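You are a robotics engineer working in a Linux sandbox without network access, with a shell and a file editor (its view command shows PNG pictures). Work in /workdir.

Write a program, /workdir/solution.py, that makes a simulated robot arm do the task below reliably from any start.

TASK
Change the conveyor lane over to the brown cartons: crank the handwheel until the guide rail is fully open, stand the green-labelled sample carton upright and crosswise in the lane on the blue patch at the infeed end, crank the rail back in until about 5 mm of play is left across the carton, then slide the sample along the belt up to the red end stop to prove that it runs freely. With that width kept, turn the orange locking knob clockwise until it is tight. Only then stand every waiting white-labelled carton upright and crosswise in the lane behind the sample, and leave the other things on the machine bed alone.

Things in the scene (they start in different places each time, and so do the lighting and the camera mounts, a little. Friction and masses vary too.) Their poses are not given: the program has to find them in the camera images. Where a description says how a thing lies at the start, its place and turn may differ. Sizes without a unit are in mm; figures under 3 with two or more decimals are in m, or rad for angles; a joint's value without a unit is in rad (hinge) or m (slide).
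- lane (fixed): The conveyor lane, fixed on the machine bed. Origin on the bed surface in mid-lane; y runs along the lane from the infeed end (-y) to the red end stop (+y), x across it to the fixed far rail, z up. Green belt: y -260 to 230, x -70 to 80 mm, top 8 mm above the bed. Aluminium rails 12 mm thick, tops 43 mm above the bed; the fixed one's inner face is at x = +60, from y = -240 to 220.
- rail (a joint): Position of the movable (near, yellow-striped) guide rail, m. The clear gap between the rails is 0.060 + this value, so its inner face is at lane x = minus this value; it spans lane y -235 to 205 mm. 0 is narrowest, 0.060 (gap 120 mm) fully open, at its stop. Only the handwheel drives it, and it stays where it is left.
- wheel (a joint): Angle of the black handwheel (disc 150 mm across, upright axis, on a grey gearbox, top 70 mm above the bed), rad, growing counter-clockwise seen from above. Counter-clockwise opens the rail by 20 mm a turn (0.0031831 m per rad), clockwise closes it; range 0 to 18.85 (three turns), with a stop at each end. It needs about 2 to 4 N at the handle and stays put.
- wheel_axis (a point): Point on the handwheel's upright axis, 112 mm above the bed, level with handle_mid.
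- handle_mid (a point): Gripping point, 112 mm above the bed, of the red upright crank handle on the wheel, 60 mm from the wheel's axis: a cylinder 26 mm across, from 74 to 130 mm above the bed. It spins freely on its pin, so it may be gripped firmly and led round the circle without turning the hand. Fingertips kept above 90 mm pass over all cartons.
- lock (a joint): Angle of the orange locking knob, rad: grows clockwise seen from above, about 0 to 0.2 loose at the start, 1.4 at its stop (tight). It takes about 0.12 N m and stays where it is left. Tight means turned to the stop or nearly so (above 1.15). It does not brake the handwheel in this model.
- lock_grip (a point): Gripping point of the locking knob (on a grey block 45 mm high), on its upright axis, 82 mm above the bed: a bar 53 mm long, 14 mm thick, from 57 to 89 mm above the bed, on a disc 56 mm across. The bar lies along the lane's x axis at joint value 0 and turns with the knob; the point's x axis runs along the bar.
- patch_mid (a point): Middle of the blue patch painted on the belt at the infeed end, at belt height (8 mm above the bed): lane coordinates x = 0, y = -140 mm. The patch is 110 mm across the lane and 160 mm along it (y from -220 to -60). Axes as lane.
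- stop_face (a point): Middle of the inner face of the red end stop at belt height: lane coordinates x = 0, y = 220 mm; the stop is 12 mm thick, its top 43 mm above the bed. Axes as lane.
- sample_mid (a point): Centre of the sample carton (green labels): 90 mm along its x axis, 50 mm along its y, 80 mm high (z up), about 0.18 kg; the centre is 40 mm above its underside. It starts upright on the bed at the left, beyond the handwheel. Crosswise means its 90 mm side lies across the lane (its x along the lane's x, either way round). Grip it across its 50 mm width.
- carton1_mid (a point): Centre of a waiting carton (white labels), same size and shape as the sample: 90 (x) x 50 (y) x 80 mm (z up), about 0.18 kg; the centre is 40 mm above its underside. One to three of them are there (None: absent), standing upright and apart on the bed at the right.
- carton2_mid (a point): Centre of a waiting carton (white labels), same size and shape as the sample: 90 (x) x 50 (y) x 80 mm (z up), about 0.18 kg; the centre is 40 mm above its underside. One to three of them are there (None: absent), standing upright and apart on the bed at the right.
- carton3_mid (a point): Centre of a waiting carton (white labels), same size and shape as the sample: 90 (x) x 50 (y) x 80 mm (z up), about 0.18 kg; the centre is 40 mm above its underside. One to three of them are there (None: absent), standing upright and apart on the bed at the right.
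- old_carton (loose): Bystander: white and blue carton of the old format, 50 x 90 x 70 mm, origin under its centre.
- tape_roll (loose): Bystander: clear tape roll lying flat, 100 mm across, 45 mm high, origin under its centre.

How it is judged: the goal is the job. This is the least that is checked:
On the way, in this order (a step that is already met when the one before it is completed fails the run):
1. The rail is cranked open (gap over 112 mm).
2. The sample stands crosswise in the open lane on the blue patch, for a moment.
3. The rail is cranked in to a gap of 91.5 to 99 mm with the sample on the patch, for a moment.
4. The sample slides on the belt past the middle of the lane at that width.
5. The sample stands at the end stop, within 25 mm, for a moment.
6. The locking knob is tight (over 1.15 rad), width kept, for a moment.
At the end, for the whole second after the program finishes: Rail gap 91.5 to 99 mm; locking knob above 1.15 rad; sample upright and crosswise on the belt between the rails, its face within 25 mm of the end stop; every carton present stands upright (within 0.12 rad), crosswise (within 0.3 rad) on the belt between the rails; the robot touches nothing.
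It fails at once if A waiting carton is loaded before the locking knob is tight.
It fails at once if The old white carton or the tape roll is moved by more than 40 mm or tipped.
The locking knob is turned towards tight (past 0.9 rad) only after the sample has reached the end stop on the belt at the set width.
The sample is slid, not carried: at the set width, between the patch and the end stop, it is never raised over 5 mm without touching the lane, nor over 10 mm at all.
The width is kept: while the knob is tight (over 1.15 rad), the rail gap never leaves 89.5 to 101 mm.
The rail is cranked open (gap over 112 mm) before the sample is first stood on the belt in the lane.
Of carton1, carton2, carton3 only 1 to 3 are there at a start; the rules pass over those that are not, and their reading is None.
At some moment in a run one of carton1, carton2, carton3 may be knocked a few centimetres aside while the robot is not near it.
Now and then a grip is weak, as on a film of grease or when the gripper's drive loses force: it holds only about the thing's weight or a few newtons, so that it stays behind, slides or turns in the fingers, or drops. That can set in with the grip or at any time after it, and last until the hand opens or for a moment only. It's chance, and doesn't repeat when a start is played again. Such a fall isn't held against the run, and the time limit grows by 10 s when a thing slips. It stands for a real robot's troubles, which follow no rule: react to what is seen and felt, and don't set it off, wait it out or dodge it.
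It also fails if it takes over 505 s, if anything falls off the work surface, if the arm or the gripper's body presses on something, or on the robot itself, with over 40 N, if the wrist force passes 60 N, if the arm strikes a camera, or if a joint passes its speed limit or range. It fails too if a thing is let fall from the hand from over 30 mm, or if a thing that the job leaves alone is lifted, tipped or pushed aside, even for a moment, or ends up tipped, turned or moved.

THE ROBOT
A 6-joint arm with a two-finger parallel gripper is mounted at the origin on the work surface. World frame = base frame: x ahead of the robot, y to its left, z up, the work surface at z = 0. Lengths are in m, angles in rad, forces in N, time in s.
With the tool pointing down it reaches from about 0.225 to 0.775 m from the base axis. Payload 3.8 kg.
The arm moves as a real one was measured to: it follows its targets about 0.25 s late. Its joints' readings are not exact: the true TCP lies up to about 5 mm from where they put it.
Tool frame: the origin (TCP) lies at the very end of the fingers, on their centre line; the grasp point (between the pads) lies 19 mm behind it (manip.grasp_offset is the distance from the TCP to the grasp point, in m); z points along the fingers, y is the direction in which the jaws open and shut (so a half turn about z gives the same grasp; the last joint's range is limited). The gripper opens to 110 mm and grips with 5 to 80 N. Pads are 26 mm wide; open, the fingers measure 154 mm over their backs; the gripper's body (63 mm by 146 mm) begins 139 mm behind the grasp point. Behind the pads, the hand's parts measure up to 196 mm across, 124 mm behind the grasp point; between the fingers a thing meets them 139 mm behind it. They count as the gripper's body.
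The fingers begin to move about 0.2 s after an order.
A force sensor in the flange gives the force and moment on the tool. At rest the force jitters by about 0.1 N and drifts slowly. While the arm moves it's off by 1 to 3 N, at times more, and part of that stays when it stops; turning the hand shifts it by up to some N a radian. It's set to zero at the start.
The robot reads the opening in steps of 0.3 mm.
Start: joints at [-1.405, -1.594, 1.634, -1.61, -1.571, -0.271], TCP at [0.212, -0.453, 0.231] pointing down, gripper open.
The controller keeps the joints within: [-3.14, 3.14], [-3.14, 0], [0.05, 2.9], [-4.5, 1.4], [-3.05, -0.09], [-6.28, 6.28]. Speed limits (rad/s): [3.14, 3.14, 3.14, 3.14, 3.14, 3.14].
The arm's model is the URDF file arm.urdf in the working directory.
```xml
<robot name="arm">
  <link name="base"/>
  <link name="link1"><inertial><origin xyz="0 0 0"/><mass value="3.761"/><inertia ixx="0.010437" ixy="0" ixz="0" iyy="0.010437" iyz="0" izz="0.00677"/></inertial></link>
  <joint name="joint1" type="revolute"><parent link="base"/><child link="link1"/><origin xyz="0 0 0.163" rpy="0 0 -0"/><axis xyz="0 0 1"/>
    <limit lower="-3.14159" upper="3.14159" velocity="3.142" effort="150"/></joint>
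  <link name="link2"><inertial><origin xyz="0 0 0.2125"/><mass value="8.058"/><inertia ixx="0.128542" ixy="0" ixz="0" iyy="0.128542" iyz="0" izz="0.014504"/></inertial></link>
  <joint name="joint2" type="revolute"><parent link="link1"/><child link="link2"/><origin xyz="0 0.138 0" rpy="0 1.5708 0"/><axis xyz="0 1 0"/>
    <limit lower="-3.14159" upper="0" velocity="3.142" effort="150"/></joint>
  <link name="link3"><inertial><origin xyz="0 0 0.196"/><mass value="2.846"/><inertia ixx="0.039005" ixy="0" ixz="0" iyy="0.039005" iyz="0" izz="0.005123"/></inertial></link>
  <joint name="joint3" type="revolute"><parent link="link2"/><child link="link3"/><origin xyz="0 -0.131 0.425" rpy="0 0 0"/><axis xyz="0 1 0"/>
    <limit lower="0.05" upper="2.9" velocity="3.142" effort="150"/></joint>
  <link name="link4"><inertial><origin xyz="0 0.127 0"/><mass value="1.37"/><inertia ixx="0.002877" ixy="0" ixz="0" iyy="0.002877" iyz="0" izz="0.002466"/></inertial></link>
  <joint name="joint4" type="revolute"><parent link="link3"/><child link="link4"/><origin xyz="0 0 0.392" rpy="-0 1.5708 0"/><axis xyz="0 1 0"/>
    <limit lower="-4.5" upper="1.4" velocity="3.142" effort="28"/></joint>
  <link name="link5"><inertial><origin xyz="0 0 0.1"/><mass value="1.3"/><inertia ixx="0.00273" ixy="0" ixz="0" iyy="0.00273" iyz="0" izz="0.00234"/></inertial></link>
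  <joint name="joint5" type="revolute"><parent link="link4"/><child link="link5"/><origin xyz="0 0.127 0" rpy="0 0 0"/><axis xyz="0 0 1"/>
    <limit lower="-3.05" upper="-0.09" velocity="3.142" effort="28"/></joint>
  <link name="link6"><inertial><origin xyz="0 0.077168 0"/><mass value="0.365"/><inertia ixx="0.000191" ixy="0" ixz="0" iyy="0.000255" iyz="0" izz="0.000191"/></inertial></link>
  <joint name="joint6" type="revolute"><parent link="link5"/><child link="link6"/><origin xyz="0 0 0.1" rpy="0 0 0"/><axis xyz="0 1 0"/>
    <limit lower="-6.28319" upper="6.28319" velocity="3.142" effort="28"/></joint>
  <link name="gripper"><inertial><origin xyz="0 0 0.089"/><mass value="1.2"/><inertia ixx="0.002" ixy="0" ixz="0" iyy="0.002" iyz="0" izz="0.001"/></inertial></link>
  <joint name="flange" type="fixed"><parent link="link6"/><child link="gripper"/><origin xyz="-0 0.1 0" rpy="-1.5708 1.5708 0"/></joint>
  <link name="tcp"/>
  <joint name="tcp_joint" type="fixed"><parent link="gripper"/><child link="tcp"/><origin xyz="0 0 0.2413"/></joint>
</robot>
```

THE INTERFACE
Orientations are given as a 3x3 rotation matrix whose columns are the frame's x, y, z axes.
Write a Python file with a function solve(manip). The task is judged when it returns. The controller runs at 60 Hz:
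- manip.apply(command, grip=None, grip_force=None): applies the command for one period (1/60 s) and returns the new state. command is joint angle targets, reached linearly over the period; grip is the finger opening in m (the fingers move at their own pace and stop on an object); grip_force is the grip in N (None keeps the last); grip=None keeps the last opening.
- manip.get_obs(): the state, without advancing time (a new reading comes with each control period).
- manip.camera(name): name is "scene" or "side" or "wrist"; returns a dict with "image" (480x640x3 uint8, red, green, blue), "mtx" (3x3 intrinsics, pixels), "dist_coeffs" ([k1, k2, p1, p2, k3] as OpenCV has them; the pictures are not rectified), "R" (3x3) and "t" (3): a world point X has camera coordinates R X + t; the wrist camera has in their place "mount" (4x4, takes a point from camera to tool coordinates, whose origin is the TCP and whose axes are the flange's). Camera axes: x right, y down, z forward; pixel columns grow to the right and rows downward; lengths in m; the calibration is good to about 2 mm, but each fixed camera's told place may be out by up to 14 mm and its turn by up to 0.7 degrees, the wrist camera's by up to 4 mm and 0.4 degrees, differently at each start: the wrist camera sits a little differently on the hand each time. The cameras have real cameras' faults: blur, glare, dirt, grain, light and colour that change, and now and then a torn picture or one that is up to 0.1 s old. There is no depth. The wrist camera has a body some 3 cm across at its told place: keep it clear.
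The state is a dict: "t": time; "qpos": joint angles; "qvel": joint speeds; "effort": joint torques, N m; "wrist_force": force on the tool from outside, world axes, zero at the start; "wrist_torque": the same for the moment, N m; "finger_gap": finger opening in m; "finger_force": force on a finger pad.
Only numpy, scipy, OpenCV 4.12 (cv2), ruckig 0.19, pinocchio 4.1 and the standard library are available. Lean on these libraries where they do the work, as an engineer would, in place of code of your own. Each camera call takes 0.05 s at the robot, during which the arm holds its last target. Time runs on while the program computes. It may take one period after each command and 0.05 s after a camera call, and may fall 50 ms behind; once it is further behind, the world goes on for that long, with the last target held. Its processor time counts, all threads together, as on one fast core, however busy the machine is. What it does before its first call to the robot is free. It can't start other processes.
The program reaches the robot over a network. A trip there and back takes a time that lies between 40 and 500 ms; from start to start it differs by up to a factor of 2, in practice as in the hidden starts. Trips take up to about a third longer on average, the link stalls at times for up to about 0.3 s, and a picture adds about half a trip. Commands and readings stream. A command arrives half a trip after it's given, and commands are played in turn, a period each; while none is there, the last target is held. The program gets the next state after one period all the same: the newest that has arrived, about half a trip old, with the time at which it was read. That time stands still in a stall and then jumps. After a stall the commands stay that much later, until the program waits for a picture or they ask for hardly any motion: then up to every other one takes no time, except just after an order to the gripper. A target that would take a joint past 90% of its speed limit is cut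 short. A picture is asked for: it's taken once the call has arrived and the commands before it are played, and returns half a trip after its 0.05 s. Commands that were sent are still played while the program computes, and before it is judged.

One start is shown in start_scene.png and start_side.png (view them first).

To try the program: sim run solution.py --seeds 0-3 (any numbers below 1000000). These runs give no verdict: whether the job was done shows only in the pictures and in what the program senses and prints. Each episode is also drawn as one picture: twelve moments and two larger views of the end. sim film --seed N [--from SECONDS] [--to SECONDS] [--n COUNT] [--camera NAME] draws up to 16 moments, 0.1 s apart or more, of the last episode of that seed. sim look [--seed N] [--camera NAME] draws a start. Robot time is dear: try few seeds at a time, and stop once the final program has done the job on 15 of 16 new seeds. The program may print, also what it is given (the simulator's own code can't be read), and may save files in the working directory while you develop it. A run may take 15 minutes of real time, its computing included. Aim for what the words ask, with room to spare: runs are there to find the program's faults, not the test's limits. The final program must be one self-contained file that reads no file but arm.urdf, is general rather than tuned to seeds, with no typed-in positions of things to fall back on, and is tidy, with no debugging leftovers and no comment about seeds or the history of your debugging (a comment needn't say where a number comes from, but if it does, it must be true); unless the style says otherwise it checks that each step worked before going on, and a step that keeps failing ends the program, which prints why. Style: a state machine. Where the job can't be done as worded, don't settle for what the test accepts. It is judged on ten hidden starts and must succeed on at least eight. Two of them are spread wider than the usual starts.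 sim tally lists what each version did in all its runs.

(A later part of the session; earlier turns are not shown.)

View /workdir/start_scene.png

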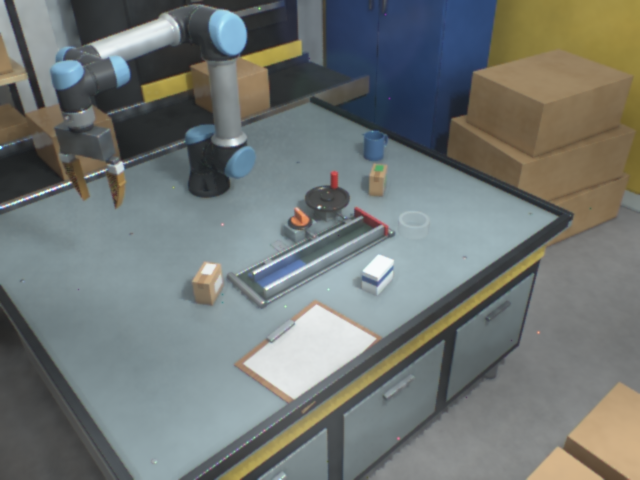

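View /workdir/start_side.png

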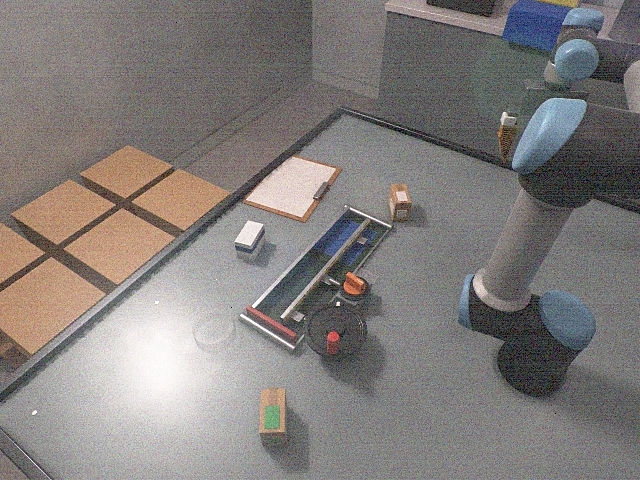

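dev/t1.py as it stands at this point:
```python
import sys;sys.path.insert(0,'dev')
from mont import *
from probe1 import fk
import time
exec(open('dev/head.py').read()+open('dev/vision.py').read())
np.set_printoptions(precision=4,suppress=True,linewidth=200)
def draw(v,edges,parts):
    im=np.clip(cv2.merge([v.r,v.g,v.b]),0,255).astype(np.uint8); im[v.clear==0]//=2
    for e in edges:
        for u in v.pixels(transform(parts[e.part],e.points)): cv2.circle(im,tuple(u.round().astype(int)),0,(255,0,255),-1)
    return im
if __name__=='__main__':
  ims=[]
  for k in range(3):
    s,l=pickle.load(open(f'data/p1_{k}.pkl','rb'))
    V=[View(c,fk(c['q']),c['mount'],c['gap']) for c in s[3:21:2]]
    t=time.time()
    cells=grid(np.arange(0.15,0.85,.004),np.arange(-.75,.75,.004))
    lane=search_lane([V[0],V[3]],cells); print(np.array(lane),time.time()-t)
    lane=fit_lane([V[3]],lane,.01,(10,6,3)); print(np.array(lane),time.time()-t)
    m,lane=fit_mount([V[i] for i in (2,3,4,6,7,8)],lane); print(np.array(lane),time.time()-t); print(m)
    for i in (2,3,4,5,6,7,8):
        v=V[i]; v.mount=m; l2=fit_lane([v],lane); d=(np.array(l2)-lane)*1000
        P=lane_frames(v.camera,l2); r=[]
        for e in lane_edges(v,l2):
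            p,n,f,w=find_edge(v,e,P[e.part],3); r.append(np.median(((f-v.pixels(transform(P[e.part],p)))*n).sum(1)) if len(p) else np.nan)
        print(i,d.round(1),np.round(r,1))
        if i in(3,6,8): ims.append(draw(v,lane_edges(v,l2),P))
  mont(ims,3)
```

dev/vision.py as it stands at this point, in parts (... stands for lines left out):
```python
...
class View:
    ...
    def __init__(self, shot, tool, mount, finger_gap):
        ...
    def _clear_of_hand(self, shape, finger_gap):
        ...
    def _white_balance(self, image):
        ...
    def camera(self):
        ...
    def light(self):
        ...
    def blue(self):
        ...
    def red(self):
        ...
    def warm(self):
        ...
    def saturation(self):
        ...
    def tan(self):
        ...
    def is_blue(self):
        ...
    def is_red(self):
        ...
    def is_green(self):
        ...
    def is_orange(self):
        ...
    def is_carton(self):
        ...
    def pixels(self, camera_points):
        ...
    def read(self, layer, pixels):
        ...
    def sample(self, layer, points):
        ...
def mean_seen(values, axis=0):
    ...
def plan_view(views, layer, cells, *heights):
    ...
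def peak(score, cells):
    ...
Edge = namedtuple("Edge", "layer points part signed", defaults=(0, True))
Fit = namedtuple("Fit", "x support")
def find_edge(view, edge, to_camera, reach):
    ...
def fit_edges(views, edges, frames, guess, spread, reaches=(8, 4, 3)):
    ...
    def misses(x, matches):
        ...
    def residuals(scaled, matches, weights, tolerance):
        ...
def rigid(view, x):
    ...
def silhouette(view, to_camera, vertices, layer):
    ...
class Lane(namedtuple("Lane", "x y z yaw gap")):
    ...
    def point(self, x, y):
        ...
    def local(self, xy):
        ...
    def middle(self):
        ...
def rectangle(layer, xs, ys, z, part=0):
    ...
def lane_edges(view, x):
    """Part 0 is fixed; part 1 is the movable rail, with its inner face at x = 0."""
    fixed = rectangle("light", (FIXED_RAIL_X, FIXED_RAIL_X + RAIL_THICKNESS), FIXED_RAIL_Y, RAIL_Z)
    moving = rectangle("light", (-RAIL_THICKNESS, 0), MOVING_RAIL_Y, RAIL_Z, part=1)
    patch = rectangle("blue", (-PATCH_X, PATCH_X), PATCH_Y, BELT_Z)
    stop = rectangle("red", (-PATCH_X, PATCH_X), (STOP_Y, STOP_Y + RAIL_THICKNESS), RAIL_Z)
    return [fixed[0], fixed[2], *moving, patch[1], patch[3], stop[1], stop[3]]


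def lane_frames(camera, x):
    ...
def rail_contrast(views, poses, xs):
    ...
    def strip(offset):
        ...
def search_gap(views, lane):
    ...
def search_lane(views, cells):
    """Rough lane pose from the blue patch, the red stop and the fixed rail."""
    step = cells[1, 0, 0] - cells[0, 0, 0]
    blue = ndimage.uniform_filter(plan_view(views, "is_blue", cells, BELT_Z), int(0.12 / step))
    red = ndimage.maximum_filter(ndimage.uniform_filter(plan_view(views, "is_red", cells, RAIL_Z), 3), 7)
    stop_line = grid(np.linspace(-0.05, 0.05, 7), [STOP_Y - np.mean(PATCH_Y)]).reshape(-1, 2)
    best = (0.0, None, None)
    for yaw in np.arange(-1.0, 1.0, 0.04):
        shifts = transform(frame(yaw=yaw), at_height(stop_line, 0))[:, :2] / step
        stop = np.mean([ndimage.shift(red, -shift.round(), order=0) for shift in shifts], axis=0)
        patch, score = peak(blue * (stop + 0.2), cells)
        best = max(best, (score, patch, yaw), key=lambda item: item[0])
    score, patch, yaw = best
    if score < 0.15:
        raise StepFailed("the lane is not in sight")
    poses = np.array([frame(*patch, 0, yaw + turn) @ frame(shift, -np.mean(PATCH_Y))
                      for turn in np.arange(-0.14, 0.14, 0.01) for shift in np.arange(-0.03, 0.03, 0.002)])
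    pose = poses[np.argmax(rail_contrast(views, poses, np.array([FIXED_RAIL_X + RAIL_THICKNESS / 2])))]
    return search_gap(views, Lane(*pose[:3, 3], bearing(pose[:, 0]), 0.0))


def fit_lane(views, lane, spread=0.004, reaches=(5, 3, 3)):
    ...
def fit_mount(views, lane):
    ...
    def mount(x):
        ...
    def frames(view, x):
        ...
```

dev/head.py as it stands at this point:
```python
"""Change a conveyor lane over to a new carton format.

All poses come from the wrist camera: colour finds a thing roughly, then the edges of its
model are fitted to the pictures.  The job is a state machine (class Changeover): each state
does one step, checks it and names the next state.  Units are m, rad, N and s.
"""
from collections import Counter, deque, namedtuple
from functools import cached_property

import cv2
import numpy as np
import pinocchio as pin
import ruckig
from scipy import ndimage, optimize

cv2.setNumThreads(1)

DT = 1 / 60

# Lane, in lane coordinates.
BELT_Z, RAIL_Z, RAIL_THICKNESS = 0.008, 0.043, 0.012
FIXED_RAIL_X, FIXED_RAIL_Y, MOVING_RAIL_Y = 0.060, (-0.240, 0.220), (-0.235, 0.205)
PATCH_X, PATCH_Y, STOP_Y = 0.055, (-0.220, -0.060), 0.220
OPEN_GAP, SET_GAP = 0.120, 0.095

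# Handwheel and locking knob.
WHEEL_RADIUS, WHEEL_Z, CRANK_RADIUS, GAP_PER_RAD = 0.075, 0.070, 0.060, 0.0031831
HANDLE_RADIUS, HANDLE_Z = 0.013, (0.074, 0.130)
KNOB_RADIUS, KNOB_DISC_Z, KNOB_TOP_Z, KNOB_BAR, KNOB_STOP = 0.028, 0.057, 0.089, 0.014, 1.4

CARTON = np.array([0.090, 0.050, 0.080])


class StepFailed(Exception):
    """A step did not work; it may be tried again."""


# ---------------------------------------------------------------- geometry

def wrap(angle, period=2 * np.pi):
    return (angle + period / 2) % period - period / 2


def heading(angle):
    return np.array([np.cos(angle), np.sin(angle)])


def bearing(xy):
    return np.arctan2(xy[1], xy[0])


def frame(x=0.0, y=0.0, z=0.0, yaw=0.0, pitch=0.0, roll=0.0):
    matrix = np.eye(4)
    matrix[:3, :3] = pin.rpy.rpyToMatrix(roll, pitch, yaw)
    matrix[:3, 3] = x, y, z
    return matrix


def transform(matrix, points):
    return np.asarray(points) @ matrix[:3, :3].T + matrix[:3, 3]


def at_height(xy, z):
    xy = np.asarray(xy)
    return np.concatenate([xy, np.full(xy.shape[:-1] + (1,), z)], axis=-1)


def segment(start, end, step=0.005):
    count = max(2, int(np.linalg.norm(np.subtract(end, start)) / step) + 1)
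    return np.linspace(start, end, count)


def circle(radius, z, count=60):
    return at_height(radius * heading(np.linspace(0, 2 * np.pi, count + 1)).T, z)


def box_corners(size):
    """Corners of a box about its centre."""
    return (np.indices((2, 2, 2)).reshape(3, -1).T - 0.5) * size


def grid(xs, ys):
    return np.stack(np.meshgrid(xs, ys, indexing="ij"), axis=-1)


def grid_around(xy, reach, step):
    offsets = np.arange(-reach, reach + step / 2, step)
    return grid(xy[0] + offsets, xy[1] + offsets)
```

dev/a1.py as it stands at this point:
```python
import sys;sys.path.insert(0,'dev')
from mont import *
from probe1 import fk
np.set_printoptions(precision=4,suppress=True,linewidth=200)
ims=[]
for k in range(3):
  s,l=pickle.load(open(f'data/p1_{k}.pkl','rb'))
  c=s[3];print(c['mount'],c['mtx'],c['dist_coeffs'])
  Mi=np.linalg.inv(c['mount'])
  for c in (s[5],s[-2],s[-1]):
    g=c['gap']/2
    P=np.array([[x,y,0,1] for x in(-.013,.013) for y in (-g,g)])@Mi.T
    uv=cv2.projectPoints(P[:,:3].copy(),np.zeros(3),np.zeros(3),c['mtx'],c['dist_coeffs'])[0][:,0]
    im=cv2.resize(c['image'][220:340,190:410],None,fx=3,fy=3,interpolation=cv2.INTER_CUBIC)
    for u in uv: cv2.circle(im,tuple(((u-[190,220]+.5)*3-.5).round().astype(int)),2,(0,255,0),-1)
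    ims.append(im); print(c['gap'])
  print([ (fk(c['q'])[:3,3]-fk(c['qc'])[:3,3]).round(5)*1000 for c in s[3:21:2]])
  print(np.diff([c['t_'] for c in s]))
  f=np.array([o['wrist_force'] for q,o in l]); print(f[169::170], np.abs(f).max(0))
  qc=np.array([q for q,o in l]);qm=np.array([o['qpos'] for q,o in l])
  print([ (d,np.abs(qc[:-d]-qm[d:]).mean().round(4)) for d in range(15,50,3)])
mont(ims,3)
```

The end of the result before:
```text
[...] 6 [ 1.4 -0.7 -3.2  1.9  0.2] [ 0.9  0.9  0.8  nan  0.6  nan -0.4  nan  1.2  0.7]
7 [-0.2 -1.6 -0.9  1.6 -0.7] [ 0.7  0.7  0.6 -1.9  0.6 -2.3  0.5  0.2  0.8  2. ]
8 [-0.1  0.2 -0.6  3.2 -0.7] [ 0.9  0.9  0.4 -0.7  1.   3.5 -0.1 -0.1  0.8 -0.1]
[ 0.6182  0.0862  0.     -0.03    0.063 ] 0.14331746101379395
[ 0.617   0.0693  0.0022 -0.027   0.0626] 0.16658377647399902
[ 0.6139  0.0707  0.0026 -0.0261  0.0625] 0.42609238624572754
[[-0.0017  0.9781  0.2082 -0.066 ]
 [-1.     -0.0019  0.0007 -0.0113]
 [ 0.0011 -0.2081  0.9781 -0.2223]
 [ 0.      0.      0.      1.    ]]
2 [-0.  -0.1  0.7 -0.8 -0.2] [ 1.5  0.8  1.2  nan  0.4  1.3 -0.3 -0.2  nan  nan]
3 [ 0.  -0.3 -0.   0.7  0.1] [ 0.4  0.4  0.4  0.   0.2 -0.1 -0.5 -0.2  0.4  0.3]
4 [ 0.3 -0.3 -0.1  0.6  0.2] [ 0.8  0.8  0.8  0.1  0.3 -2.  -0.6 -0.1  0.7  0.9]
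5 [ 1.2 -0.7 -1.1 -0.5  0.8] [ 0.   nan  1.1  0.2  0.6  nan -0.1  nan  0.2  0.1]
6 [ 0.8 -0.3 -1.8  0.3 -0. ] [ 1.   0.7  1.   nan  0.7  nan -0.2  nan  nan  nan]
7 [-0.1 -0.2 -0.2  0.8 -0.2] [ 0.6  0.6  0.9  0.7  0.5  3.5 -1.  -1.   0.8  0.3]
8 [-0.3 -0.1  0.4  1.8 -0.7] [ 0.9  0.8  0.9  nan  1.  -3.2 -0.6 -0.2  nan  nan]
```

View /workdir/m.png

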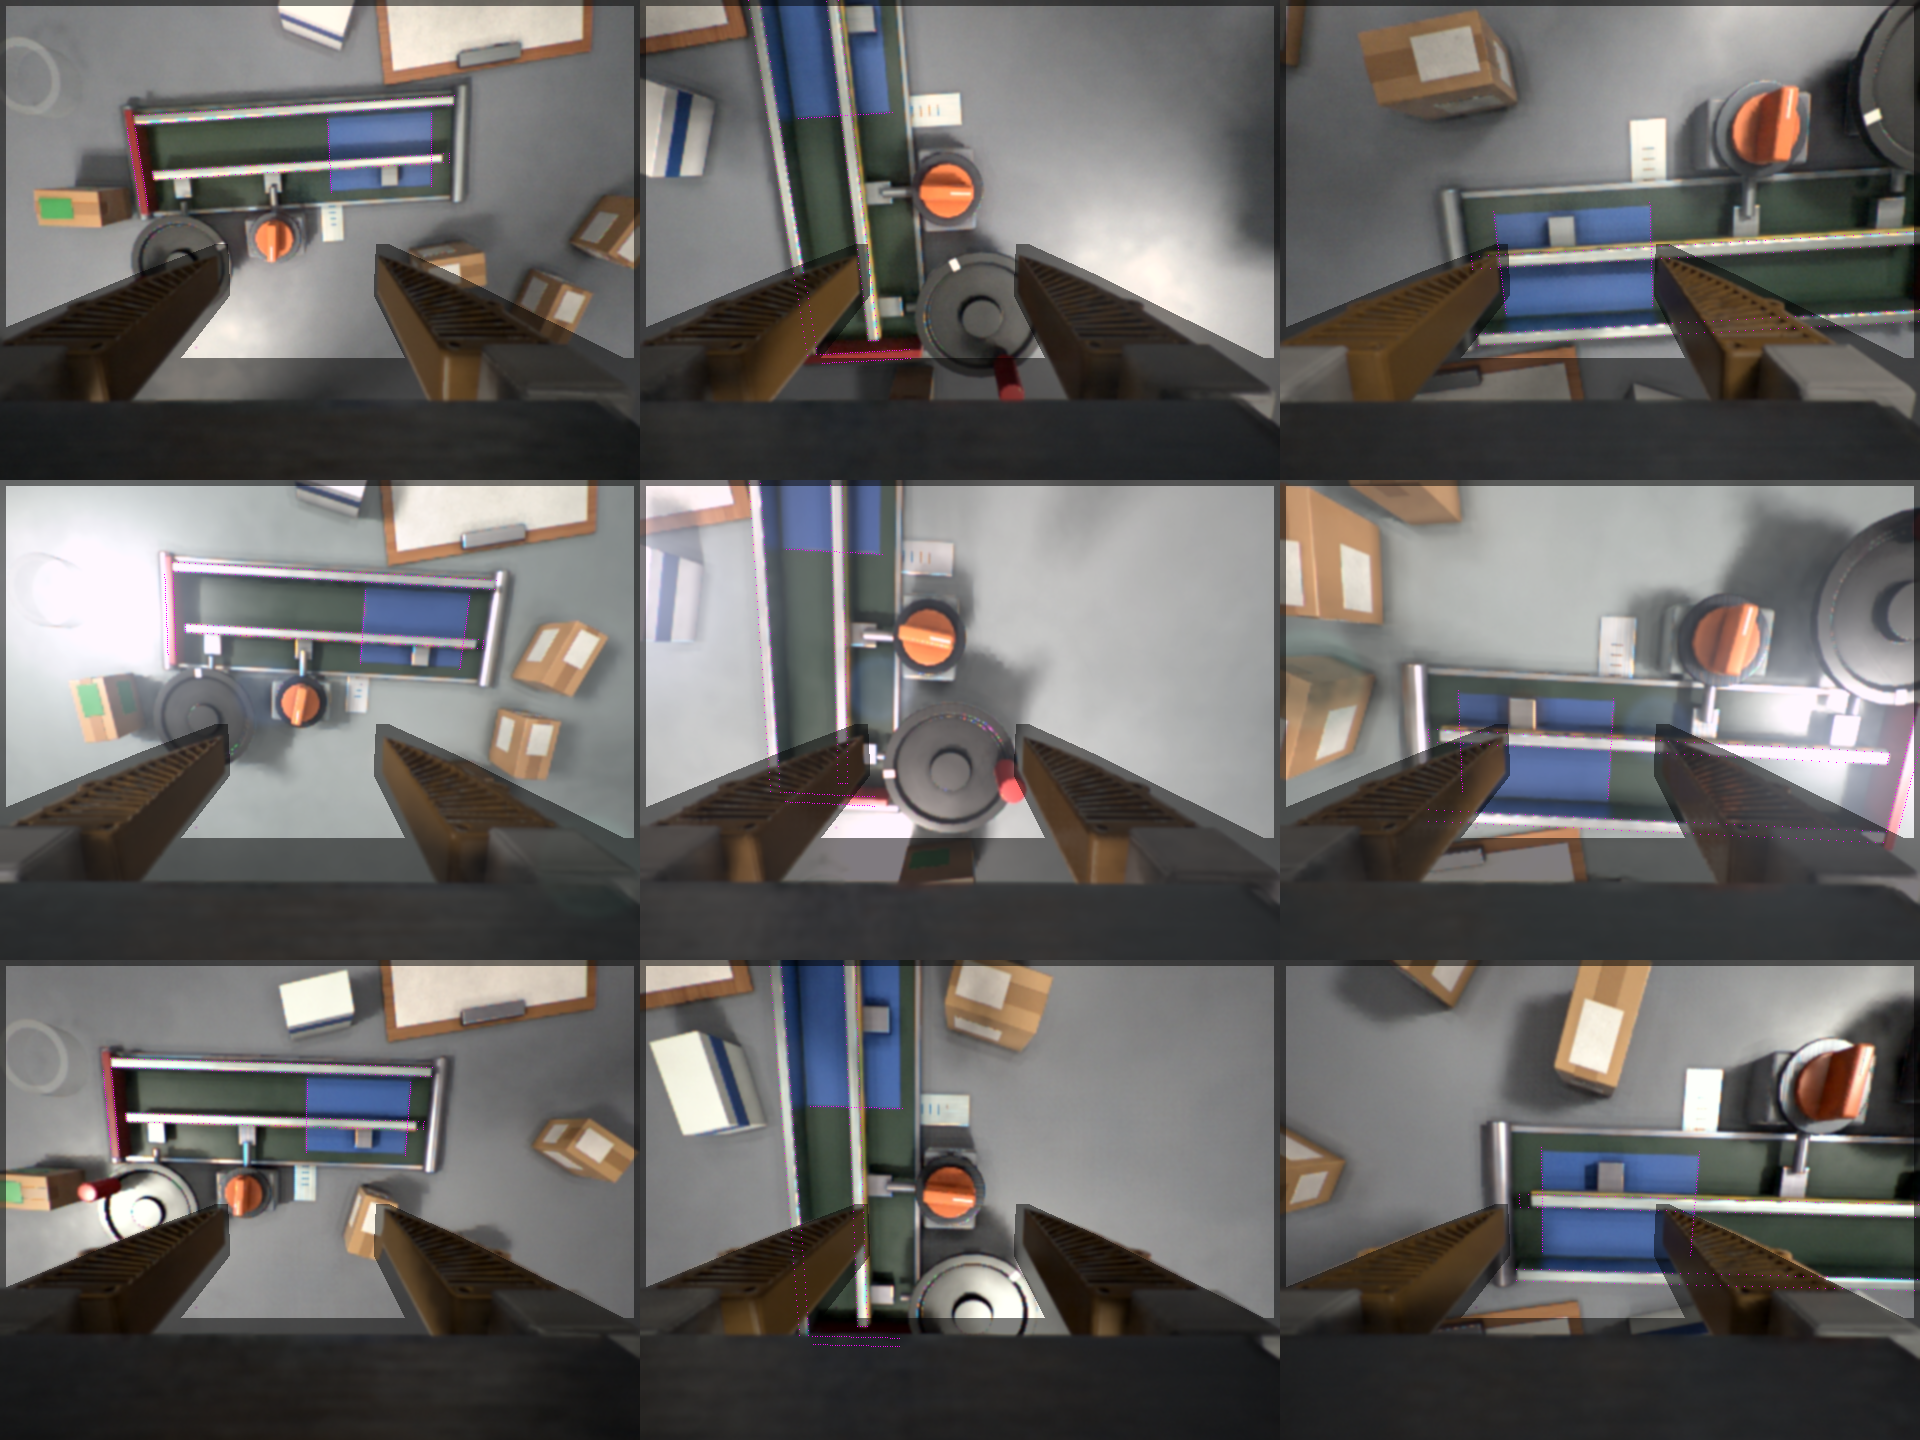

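```bash
cd /workdir; python3 - <<'E'
s=open('dev/vision.py').read()
s=s.replace('''    fixed = rectangle("light", (FIXED_RAIL_X, FIXED_RAIL_X + RAIL_THICKNESS), FIXED_RAIL_Y, RAIL_Z)
    moving = rectangle("light", (-RAIL_THICKNESS, 0), MOVING_RAIL_Y, RAIL_Z, part=1)
''','''    top = np.array([RAIL_BEVEL, RAIL_THICKNESS - RAIL_BEVEL])
    fixed = rectangle("light", FIXED_RAIL_X + top, FIXED_RAIL_Y, RAIL_Z)
    moving = rectangle("light", top - RAIL_THICKNESS, MOVING_RAIL_Y, RAIL_Z, part=1)
''').replace("*moving, patch","*moving[:3], patch")
s=s.replace('''    return search_gap(views, Lane(*pose[:3, 3], bearing(pose[:, 0]), 0.0))
''','''    ys = np.arange(-0.05, 0.05, 0.002)
    across = np.linspace(-0.045, 0.045, 16)

    def blue_at(y):
        points = transform(pose, at_height(grid(across, ys + y), BELT_Z))
        return mean_seen([view.sample("blue", points) for view in views], axis=(0, 1))

    ends = sum(blue_at(y + inward) - blue_at(y - inward) for y, inward in zip(PATCH_Y, (0.004, -0.004)))
    pose = pose @ frame(0, ys[np.argmax(ends)])
    return search_gap(views, Lane(*pose[:3, 3], bearing(pose[:, 0]), 0.0))
''')
s+='''# ---------------------------------------------------------------- wheel and knob

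def beside_lane(lane):
    """Grid of the places on the robot's side of the lane."""
    local = at_height(grid(np.arange(-0.30, -0.05, 0.003), np.arange(-0.25, 0.32, 0.003)), 0)
    return transform(frame(*lane[:4]), local)[..., :2]


def search_handle(views, cells, bed):
    red = plan_view(views, "is_red", cells, bed + 0.085, bed + 0.105, bed + 0.122)
    place, score = peak(ndimage.gaussian_filter(red, 2.5), cells)
    if score < 0.2:
        raise StepFailed("the crank handle is not in sight")
    return place


def search_wheel(views, handle, bed):
    """The place, a crank's length from the handle, about which the picture shows round edges."""
    cells = grid_around(handle, CRANK_RADIUS + 0.01, 0.003).reshape(-1, 2)
    cells = cells[np.abs(np.linalg.norm(cells - handle, axis=1) - CRANK_RADIUS) < 0.008]
    score = np.zeros(len(cells))
    for view in views:
        for radius in (WHEEL_RADIUS, WHEEL_RIM_RADIUS, WHEEL_HUB_RADIUS):
            inner, outer = (view.sample("light", at_height(cells, bed)[:, None] + circle(radius + step, WHEEL_Z))
                            for step in (-0.002, 0.002))
            score += mean_seen(np.minimum(np.abs(outer - inner), 15), axis=1)
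    return cells[np.argmax(score)]


def fit_wheel(views, axis, bed):
    rings = [Edge("light", circle(radius, WHEEL_Z, count), signed=False)
             for radius, count in ((WHEEL_RADIUS, 120), (WHEEL_RIM_RADIUS, 60), (WHEEL_HUB_RADIUS, 40))]
    fit = fit_edges(views, lambda view, x: rings, rigid, (*axis, bed), (0.005, 0.005, 0.002), (5, 3, 3))
    if fit.support < 0.35:
        raise StepFailed(f"the handwheel does not fit the picture (support {fit.support:.2f})")
    return fit.x[:2]


def fit_handle(views, place, bed):
    vertices = np.vstack([circle(HANDLE_RADIUS, z, 20)[1:] for z in HANDLE_Z])
    fit = fit_edges(views, lambda view, x: [silhouette(view, rigid(view, x)[0], vertices, "red")],
                    rigid, (*place, bed), (0.005, 0.005, 0.001))
    if fit.support < 0.3:
        raise StepFailed(f"the crank handle does not fit the picture (support {fit.support:.2f})")
    return fit.x[:2]


def search_knob(views, cells, bed):
    orange = plan_view(views, "is_orange", cells, bed + KNOB_DISC_Z)
    place, score = peak(ndimage.gaussian_filter(orange, 4) - ndimage.gaussian_filter(orange, 14), cells)
    if score < 0.2:
        raise StepFailed("the locking knob is not in sight")
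    return place


def fit_knob(view, place, bed):
    """The knob's axis and its bar's direction (modulo a half turn), seen from straight above."""
    disc = [Edge("warm", circle(KNOB_RADIUS, KNOB_DISC_Z))]
    fit = fit_edges([view], lambda view, x: disc, rigid, (*place, bed), (0.005, 0.005, 0.002))
    if fit.support < 0.4:
        raise StepFailed(f"the locking knob does not fit the picture (support {fit.support:.2f})")
    cells = at_height(grid_around((0, 0), 0.018, 0.0005), KNOB_TOP_Z)
    angles = np.arange(0, np.pi, 0.015)
    stripes = []
    for angle in angles:
        light = view.sample("light", transform(frame(*fit.x, angle), cells))
        stripes.append(np.sum(np.diff(mean_seen(light)) ** 2))
    return fit.x[:2], angles[np.argmax(stripes)]


# ---------------------------------------------------------------- cartons

class Carton(namedtuple("Carton", "xy yaw green")):
    """An upright carton; yaw is the direction of its long side."""


def footprint(size, yaw, step, half_width):
    offsets = np.arange(-half_width, half_width + 1) * step
    local = transform(frame(yaw=-yaw), at_height(grid(offsets, offsets), 0))[..., :2]
    return np.float32(np.clip(np.min(size[:2] / 2 - np.abs(local), axis=-1) / step + 0.5, 0, 1))


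def search_cartons(views, cells, floor, size=CARTON):
    """Rough poses of the boxes of this size that stand at the floor's height, best first."""
    step = cells[1, 0, 0] - cells[0, 0, 0]
    solid = plan_view(views, "is_carton", cells, *(floor + size[2] * np.array([0.1, 0.55, 1.0])))
    green = ndimage.uniform_filter(plan_view(views, "is_green", cells, floor + size[2]), int(0.06 / step))
    yaws = np.arange(0, np.pi, np.pi / 24)
    scores = []
    for yaw in yaws:
        inside, around = (footprint(size + margin, yaw, step, int(0.08 / step)) for margin in (0, 0.024))
        around -= inside
        scores.append(cv2.filter2D(np.float32(solid), -1, inside / inside.sum() - 0.7 * around / around.sum(),
                                   borderType=cv2.BORDER_CONSTANT))
    score, turn = np.max(scores, axis=0), np.argmax(scores, axis=0)
    found = []
    while score.max() > 0.5:
        index = np.unravel_index(np.argmax(score), score.shape)
        found.append(Carton(cells[index], yaws[turn[index]], green[index] > 0.08))
        print("   score", score[index], green[index])
        local = transform(np.linalg.inv(frame(*cells[index], 0, yaws[turn[index]])), at_height(cells, 0))
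        score[np.all(np.abs(local[..., :2]) < size[:2] / 2 + 0.022, axis=-1)] = 0
    return found


def fit_box(views, size, guess, spread, reaches=(8, 4, 3)):
    """Fit the pose of a cardboard box's centre (x, y, z, yaw and, if given, pitch)."""
    corners = box_corners(size)
    return fit_edges(views, lambda view, x: [silhouette(view, rigid(view, x)[0], corners, "warm")],
                     rigid, guess, spread, reaches)


'''
open('dev/vision.py','w').write(s)
h=open('dev/head.py').read()
h=h.replace("BELT_Z, RAIL_Z, RAIL_THICKNESS = 0.008, 0.043, 0.012","BELT_Z, RAIL_Z, RAIL_THICKNESS, RAIL_BEVEL = 0.008, 0.043, 0.012, 0.0007")
h=h.replace("HANDLE_RADIUS, HANDLE_Z","WHEEL_RIM_RADIUS, WHEEL_HUB_RADIUS = 0.064, 0.022\nHANDLE_RADIUS, HANDLE_Z")
open('dev/head.py','w').write(h)
E
cat > dev/t2.py <<'E'
from t1 import *
ims=[]
def res(v,edges,P):
    r=[]
    for e in edges:
        p,n,f,w=find_edge(v,e,P[e.part],3); r.append(np.percentile(((f-v.pixels(transform(P[e.part],p)))*n).sum(1),[25,50,75]).round(1) if len(p) else np.nan)
    return r
for k in range(3):
    s,l=pickle.load(open(f'data/p1_{k}.pkl','rb'))
    V=[View(c,fk(c['q']),c['mount'],c['gap']) for c in s[3:21:2]]
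    t=time.time()
    cells=grid(np.arange(0.15,0.85,.004),np.arange(-.75,.75,.004))
    lane=search_lane([V[0],V[3]],cells); print(np.array(lane),time.time()-t)
    lane=fit_lane([V[3]],lane,.01,(10,6,3))
    m,lane=fit_mount([V[i] for i in (2,3,4,6,7,8)],lane); print(np.array(lane),time.time()-t)
    for v in V: v.mount=m
    W=[V[i] for i in (3,4,6,7)]
    h=search_handle(W,beside_lane(lane),lane.z); w=search_wheel(W,h,lane.z); kn=search_knob(W,beside_lane(lane),lane.z)
    print('rough',lane.local(h),lane.local(w),lane.local(kn),time.time()-t)
    for i in (4,5,6,7):
        try:
            w2=fit_wheel([V[i]],w,lane.z); print(i,'wheel',lane.local(w2),res(V[i],[Edge("light", circle(r, WHEEL_Z), signed=False) for r in (.075,.064,.022)],rigid(V[i],(*w2,lane.z))))
            h2=fit_handle([V[i]],h,lane.z); a=bearing(h2-w2)-lane.yaw; print('   handle r,ang',np.linalg.norm(h2-w2),a,'phase',wrap(a-(lane.gap-.06)/GAP_PER_RAD))
            k2,a=fit_knob(V[i],kn,lane.z); print('   knob',lane.local(k2),wrap(lane.yaw-a,np.pi))
        except StepFailed as e: print(i,e)
    t=time.time()
    C=search_cartons([V[0],V[3],V[5]],cells,lane.z); print(C,time.time()-t)
    for i in (0,1,5):
        v=V[i]; im=draw(v,[],[])
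        for c in C:
            f=fit_box([v],CARTON,(*c.xy,lane.z+.04,c.yaw),(.005,.005,.003,.1))
            P=rigid(v,f.x); e=silhouette(v,P[0],box_corners(CARTON),'warm') if f.support>0 else None
            if e:
                print(i,f,res(v,[e],P))
                for u in v.pixels(transform(P[0],e.points)): cv2.circle(im,tuple(u.round().astype(int)),0,(255,0,255),-1)
        im[...,1]=np.where(v.is_carton>0,im[...,1]*.6,im[...,1])
        ims.append(im)
mont(ims,3)
E
python3 dev/t2.py
```

View /workdir/m.png

```text
[0.6128 0.0337 0.     0.06   0.068 ] 0.1493678092956543
[0.6147 0.0293 0.0039 0.0547 0.066 ] 0.42716455459594727
rough [-0.168  0.227] [-0.145   0.1707] [-0.114  0.029] 0.48551130294799805
4 wheel [-0.1451  0.1708] [array([-0.4,  0. ,  0.2]), array([-0.4, -0.3,  0. ]), array([0.1, 0.5, 1.1])]
4 the crank handle does not fit the picture (support 0.00)
5 wheel [-0.1451  0.1701] [array([-0.5,  0.1,  0.5]), array([-0.1,  0.2,  1. ]), array([-1. ,  0.1,  1.5])]
5 the crank handle does not fit the picture (support 0.00)
6 wheel [-0.1454  0.1707] [array([-1.6, -0. ,  0.2]), array([-0.6,  0.1,  1. ]), array([-0.3,  0.1,  0.6])]
6 the crank handle does not fit the picture (support 0.00)
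7 wheel [-0.1455  0.1711] [array([-0.5,  0.2,  1.2]), array([-0.2,  0.5,  1.2]), array([-0.1,  0.3,  0.7])]
   handle r,ang 0.06058158761081118 1.9697233627126771 phase 0.08864969428856284
   knob [-0.1152  0.0303] 0.12126966782885784
   score 0.8814843 0.28292908960459184
   score 0.8732304 0.0
   score 0.8129389 0.0
   score 0.78350365 0.0
[Carton(xy=array([0.546, 0.338]), yaw=np.float64(1.5707963267948966), green=np.True_), Carton(xy=array([ 0.382, -0.386]), yaw=np.float64(2.8797932657906435), green=np.False_), Carton(xy=array([ 0.45 , -0.214]), yaw=np.float64(1.7016960206944711), green=np.False_), Carton(xy=array([ 0.506, -0.478]), yaw=np.float64(2.617993877991494), green=np.False_)] 0.13603472709655762
0 Fit(x=array([ 0.383 , -0.3837,  0.0387,  2.8543]), support=np.float64(0.6666666666666666)) [array([0.2, 0.8, 2. ])]
0 Fit(x=array([ 0.4516, -0.2116,  0.0423,  1.7463]), support=np.float64(0.9861111111111112)) [array([-0.1,  0.1,  0.4])]
0 Fit(x=array([ 0.509 , -0.4776,  0.0388,  2.6086]), support=np.float64(0.8888888888888888)) [array([0.1, 0.3, 0.6])]
1 Fit(x=array([ 0.3807, -0.3903,  0.0413,  2.6944]), support=np.float64(0.5523809523809524)) [array([-1. ,  0.2,  2. ])]
1 Fit(x=array([ 0.4517, -0.2114,  0.0419,  1.745 ]), support=np.float64(0.9791666666666666)) [array([-0.1,  0.1,  0.4])]
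1 Fit(x=array([ 0.509 , -0.4775,  0.0403,  2.6088]), support=np.float64(0.9722222222222222)) [array([-0.2,  0.1,  0.3])]
5 Fit(x=array([0.5468, 0.3391, 0.0439, 1.5511]), support=np.float64(1.0)) [array([-0.2,  0.1,  0.3])]
[ 0.6345 -0.0199  0.     -0.05    0.071 ] 0.14188504219055176
[ 0.6355 -0.0173  0.0029 -0.049   0.07  ] 0.39325451850891113
rough [-0.204  0.164] [-0.1452  0.1689] [-0.111  0.035] 0.43654918670654297
4 wheel [-0.1455  0.1701] [array([-0.3,  0.2,  0.9]), array([-0.3,  0.1,  1.4]), array([-0.3, -0. ,  0.5])]
   handle r,ang 0.060791370248426804 -3.0405202401953457 phase 0.106349436493403
   knob [-0.1144  0.0305] 1.2175571738740634
5 wheel [-0.1452  0.1696] [array([-1.8, -0.1,  0.5]), array([0. , 0.2, 0.4]), array([-1. ,  0.6,  1.3])]
   handle r,ang 0.06045571686796257 -3.052974354811916 phase 0.09389532187683258
   knob [-0.1145  0.0324] 0.19755717387406335
6 wheel [-0.1449  0.1708] [array([-0.6,  0.6,  1.3]), array([-0. ,  0.4,  1. ]), array([0.4, 0.5, 0.6])]
   handle r,ang 0.06042824752330185 -3.018760672423076 phase 0.1281090042656725
   knob [-0.1147  0.0301] 0.15255717387406342
7 wheel [-0.1448  0.1709] [array([-0.3,  0.2,  1.3]), array([-0.1,  0.3,  0.8]), array([0. , 0.3, 0.6])]
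   handle r,ang 0.05939871418632741 -3.023711038206855 phase 0.12315863848189412
   knob [-0.1146  0.0304] 0.16755717387406355
   score 0.8727909 0.0
   score 0.8454907 0.0
   score 0.83216715 0.0
[Carton(xy=array([ 0.458, -0.33 ]), yaw=np.float64(3.010692959690218), green=np.False_), Carton(xy=array([ 0.37 , -0.246]), yaw=np.float64(0.0), green=np.False_), Carton(xy=array([ 0.586, -0.362]), yaw=np.float64(2.748893571891069), green=np.False_)] 0.10983014106750488
0 Fit(x=array([ 0.4595, -0.3275,  0.0419,  3.053 ]), support=np.float64(1.0)) [array([-0.2,  0.1,  0.6])]
0 Fit(x=array([ 0.3688, -0.2455,  0.0408, -0.0025]), support=np.float64(0.768595041322314)) [array([-0.4,  0.4,  1.3])]
0 Fit(x=array([ 0.5884, -0.3619,  0.0412,  2.7273]), support=np.float64(0.9930555555555556)) [array([-0.1,  0. ,  0.3])]
1 Fit(x=array([ 0.4594, -0.3277,  0.042 ,  3.0522]), support=np.float64(0.9782608695652174)) [array([-0.2,  0.1,  0.4])]
1 Fit(x=array([ 0.3693, -0.2465,  0.041 ,  0.0503]), support=np.float64(0.9789473684210527)) [array([-0.4, -0.1,  0.4])]
1 Fit(x=array([ 0.5885, -0.3622,  0.0423,  2.7246]), support=np.float64(1.0)) [array([-0.1,  0. ,  0.2])]
[ 0.6177  0.0702  0.     -0.03    0.063 ] 0.1398158073425293
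[ 0.6139  0.0707  0.0027 -0.0255  0.0622] 0.3834559917449951
rough [-0.102  0.209] [-0.144   0.1709] [-0.111  0.026] 0.42552781105041504
4 wheel [-0.1446  0.1712] [array([-0.4, -0. ,  0.3]), array([-1. , -0.2,  0.6]), nan]
   handle r,ang 0.05826516395347835 0.8224435434389494 phase 0.13334224398067196
   knob [-0.1142  0.0303] 0.10110694465888592
5 wheel [-0.145   0.1693] [array([-0.4,  0.4,  0.8]), array([-0. ,  0.4,  1.4]), array([0. , 0.3, 0.5])]
   handle r,ang 0.06011227845068303 0.8431909392308188 phase 0.15408963977254153
   knob [-0.1146  0.0312] 0.05610694465888555
6 wheel [-0.1446  0.1705] [array([-0.2, -0.1,  0.3]), array([-1.1, -0.5,  0.2]), array([0.6, 0.8, 0.9])]
6 the crank handle does not fit the picture (support 0.00)
7 wheel [-0.1448  0.1713] [array([-0.6,  0.3,  1.6]), array([-1.1,  0.2,  1.7]), array([0.6, 0.9, 1.1])]
   handle r,ang 0.05819713541349368 0.8059795638137643 phase 0.1168782643554871
   knob [-0.1146  0.03  ] 0.0861069446588858
   score 0.84819824 0.0
   score 0.7119922 0.23125348772321427
   score 0.65936184 0.0
[Carton(xy=array([ 0.566, -0.406]), yaw=np.float64(1.0471975511965976), green=np.False_), Carton(xy=array([0.506, 0.422]), yaw=np.float64(1.4398966328953218), green=np.True_), Carton(xy=array([ 0.45 , -0.094]), yaw=np.float64(2.8797932657906435), green=np.False_)] 0.10998296737670898
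0 Fit(x=array([ 0.5671, -0.4044,  0.0406,  1.0502]), support=np.float64(1.0)) [array([-0.2,  0.1,  0.4])]
0 Fit(x=array([ 0.4542, -0.0868,  0.0394,  2.8659]), support=np.float64(0.8819444444444444)) [array([0.1, 0.3, 0.9])]
1 Fit(x=array([ 0.5673, -0.4045,  0.0408,  1.0474]), support=np.float64(1.0)) [array([-0.2,  0.1,  0.3])]
1 Fit(x=array([ 0.455 , -0.0867,  0.0415,  2.8685]), support=np.float64(0.8165137614678899)) [array([-0.5,  0.1,  0.8])]
5 Fit(x=array([0.5044, 0.4267, 0.0382, 1.5272]), support=np.float64(0.9375)) [array([-0. ,  0.4,  0.9])]
```

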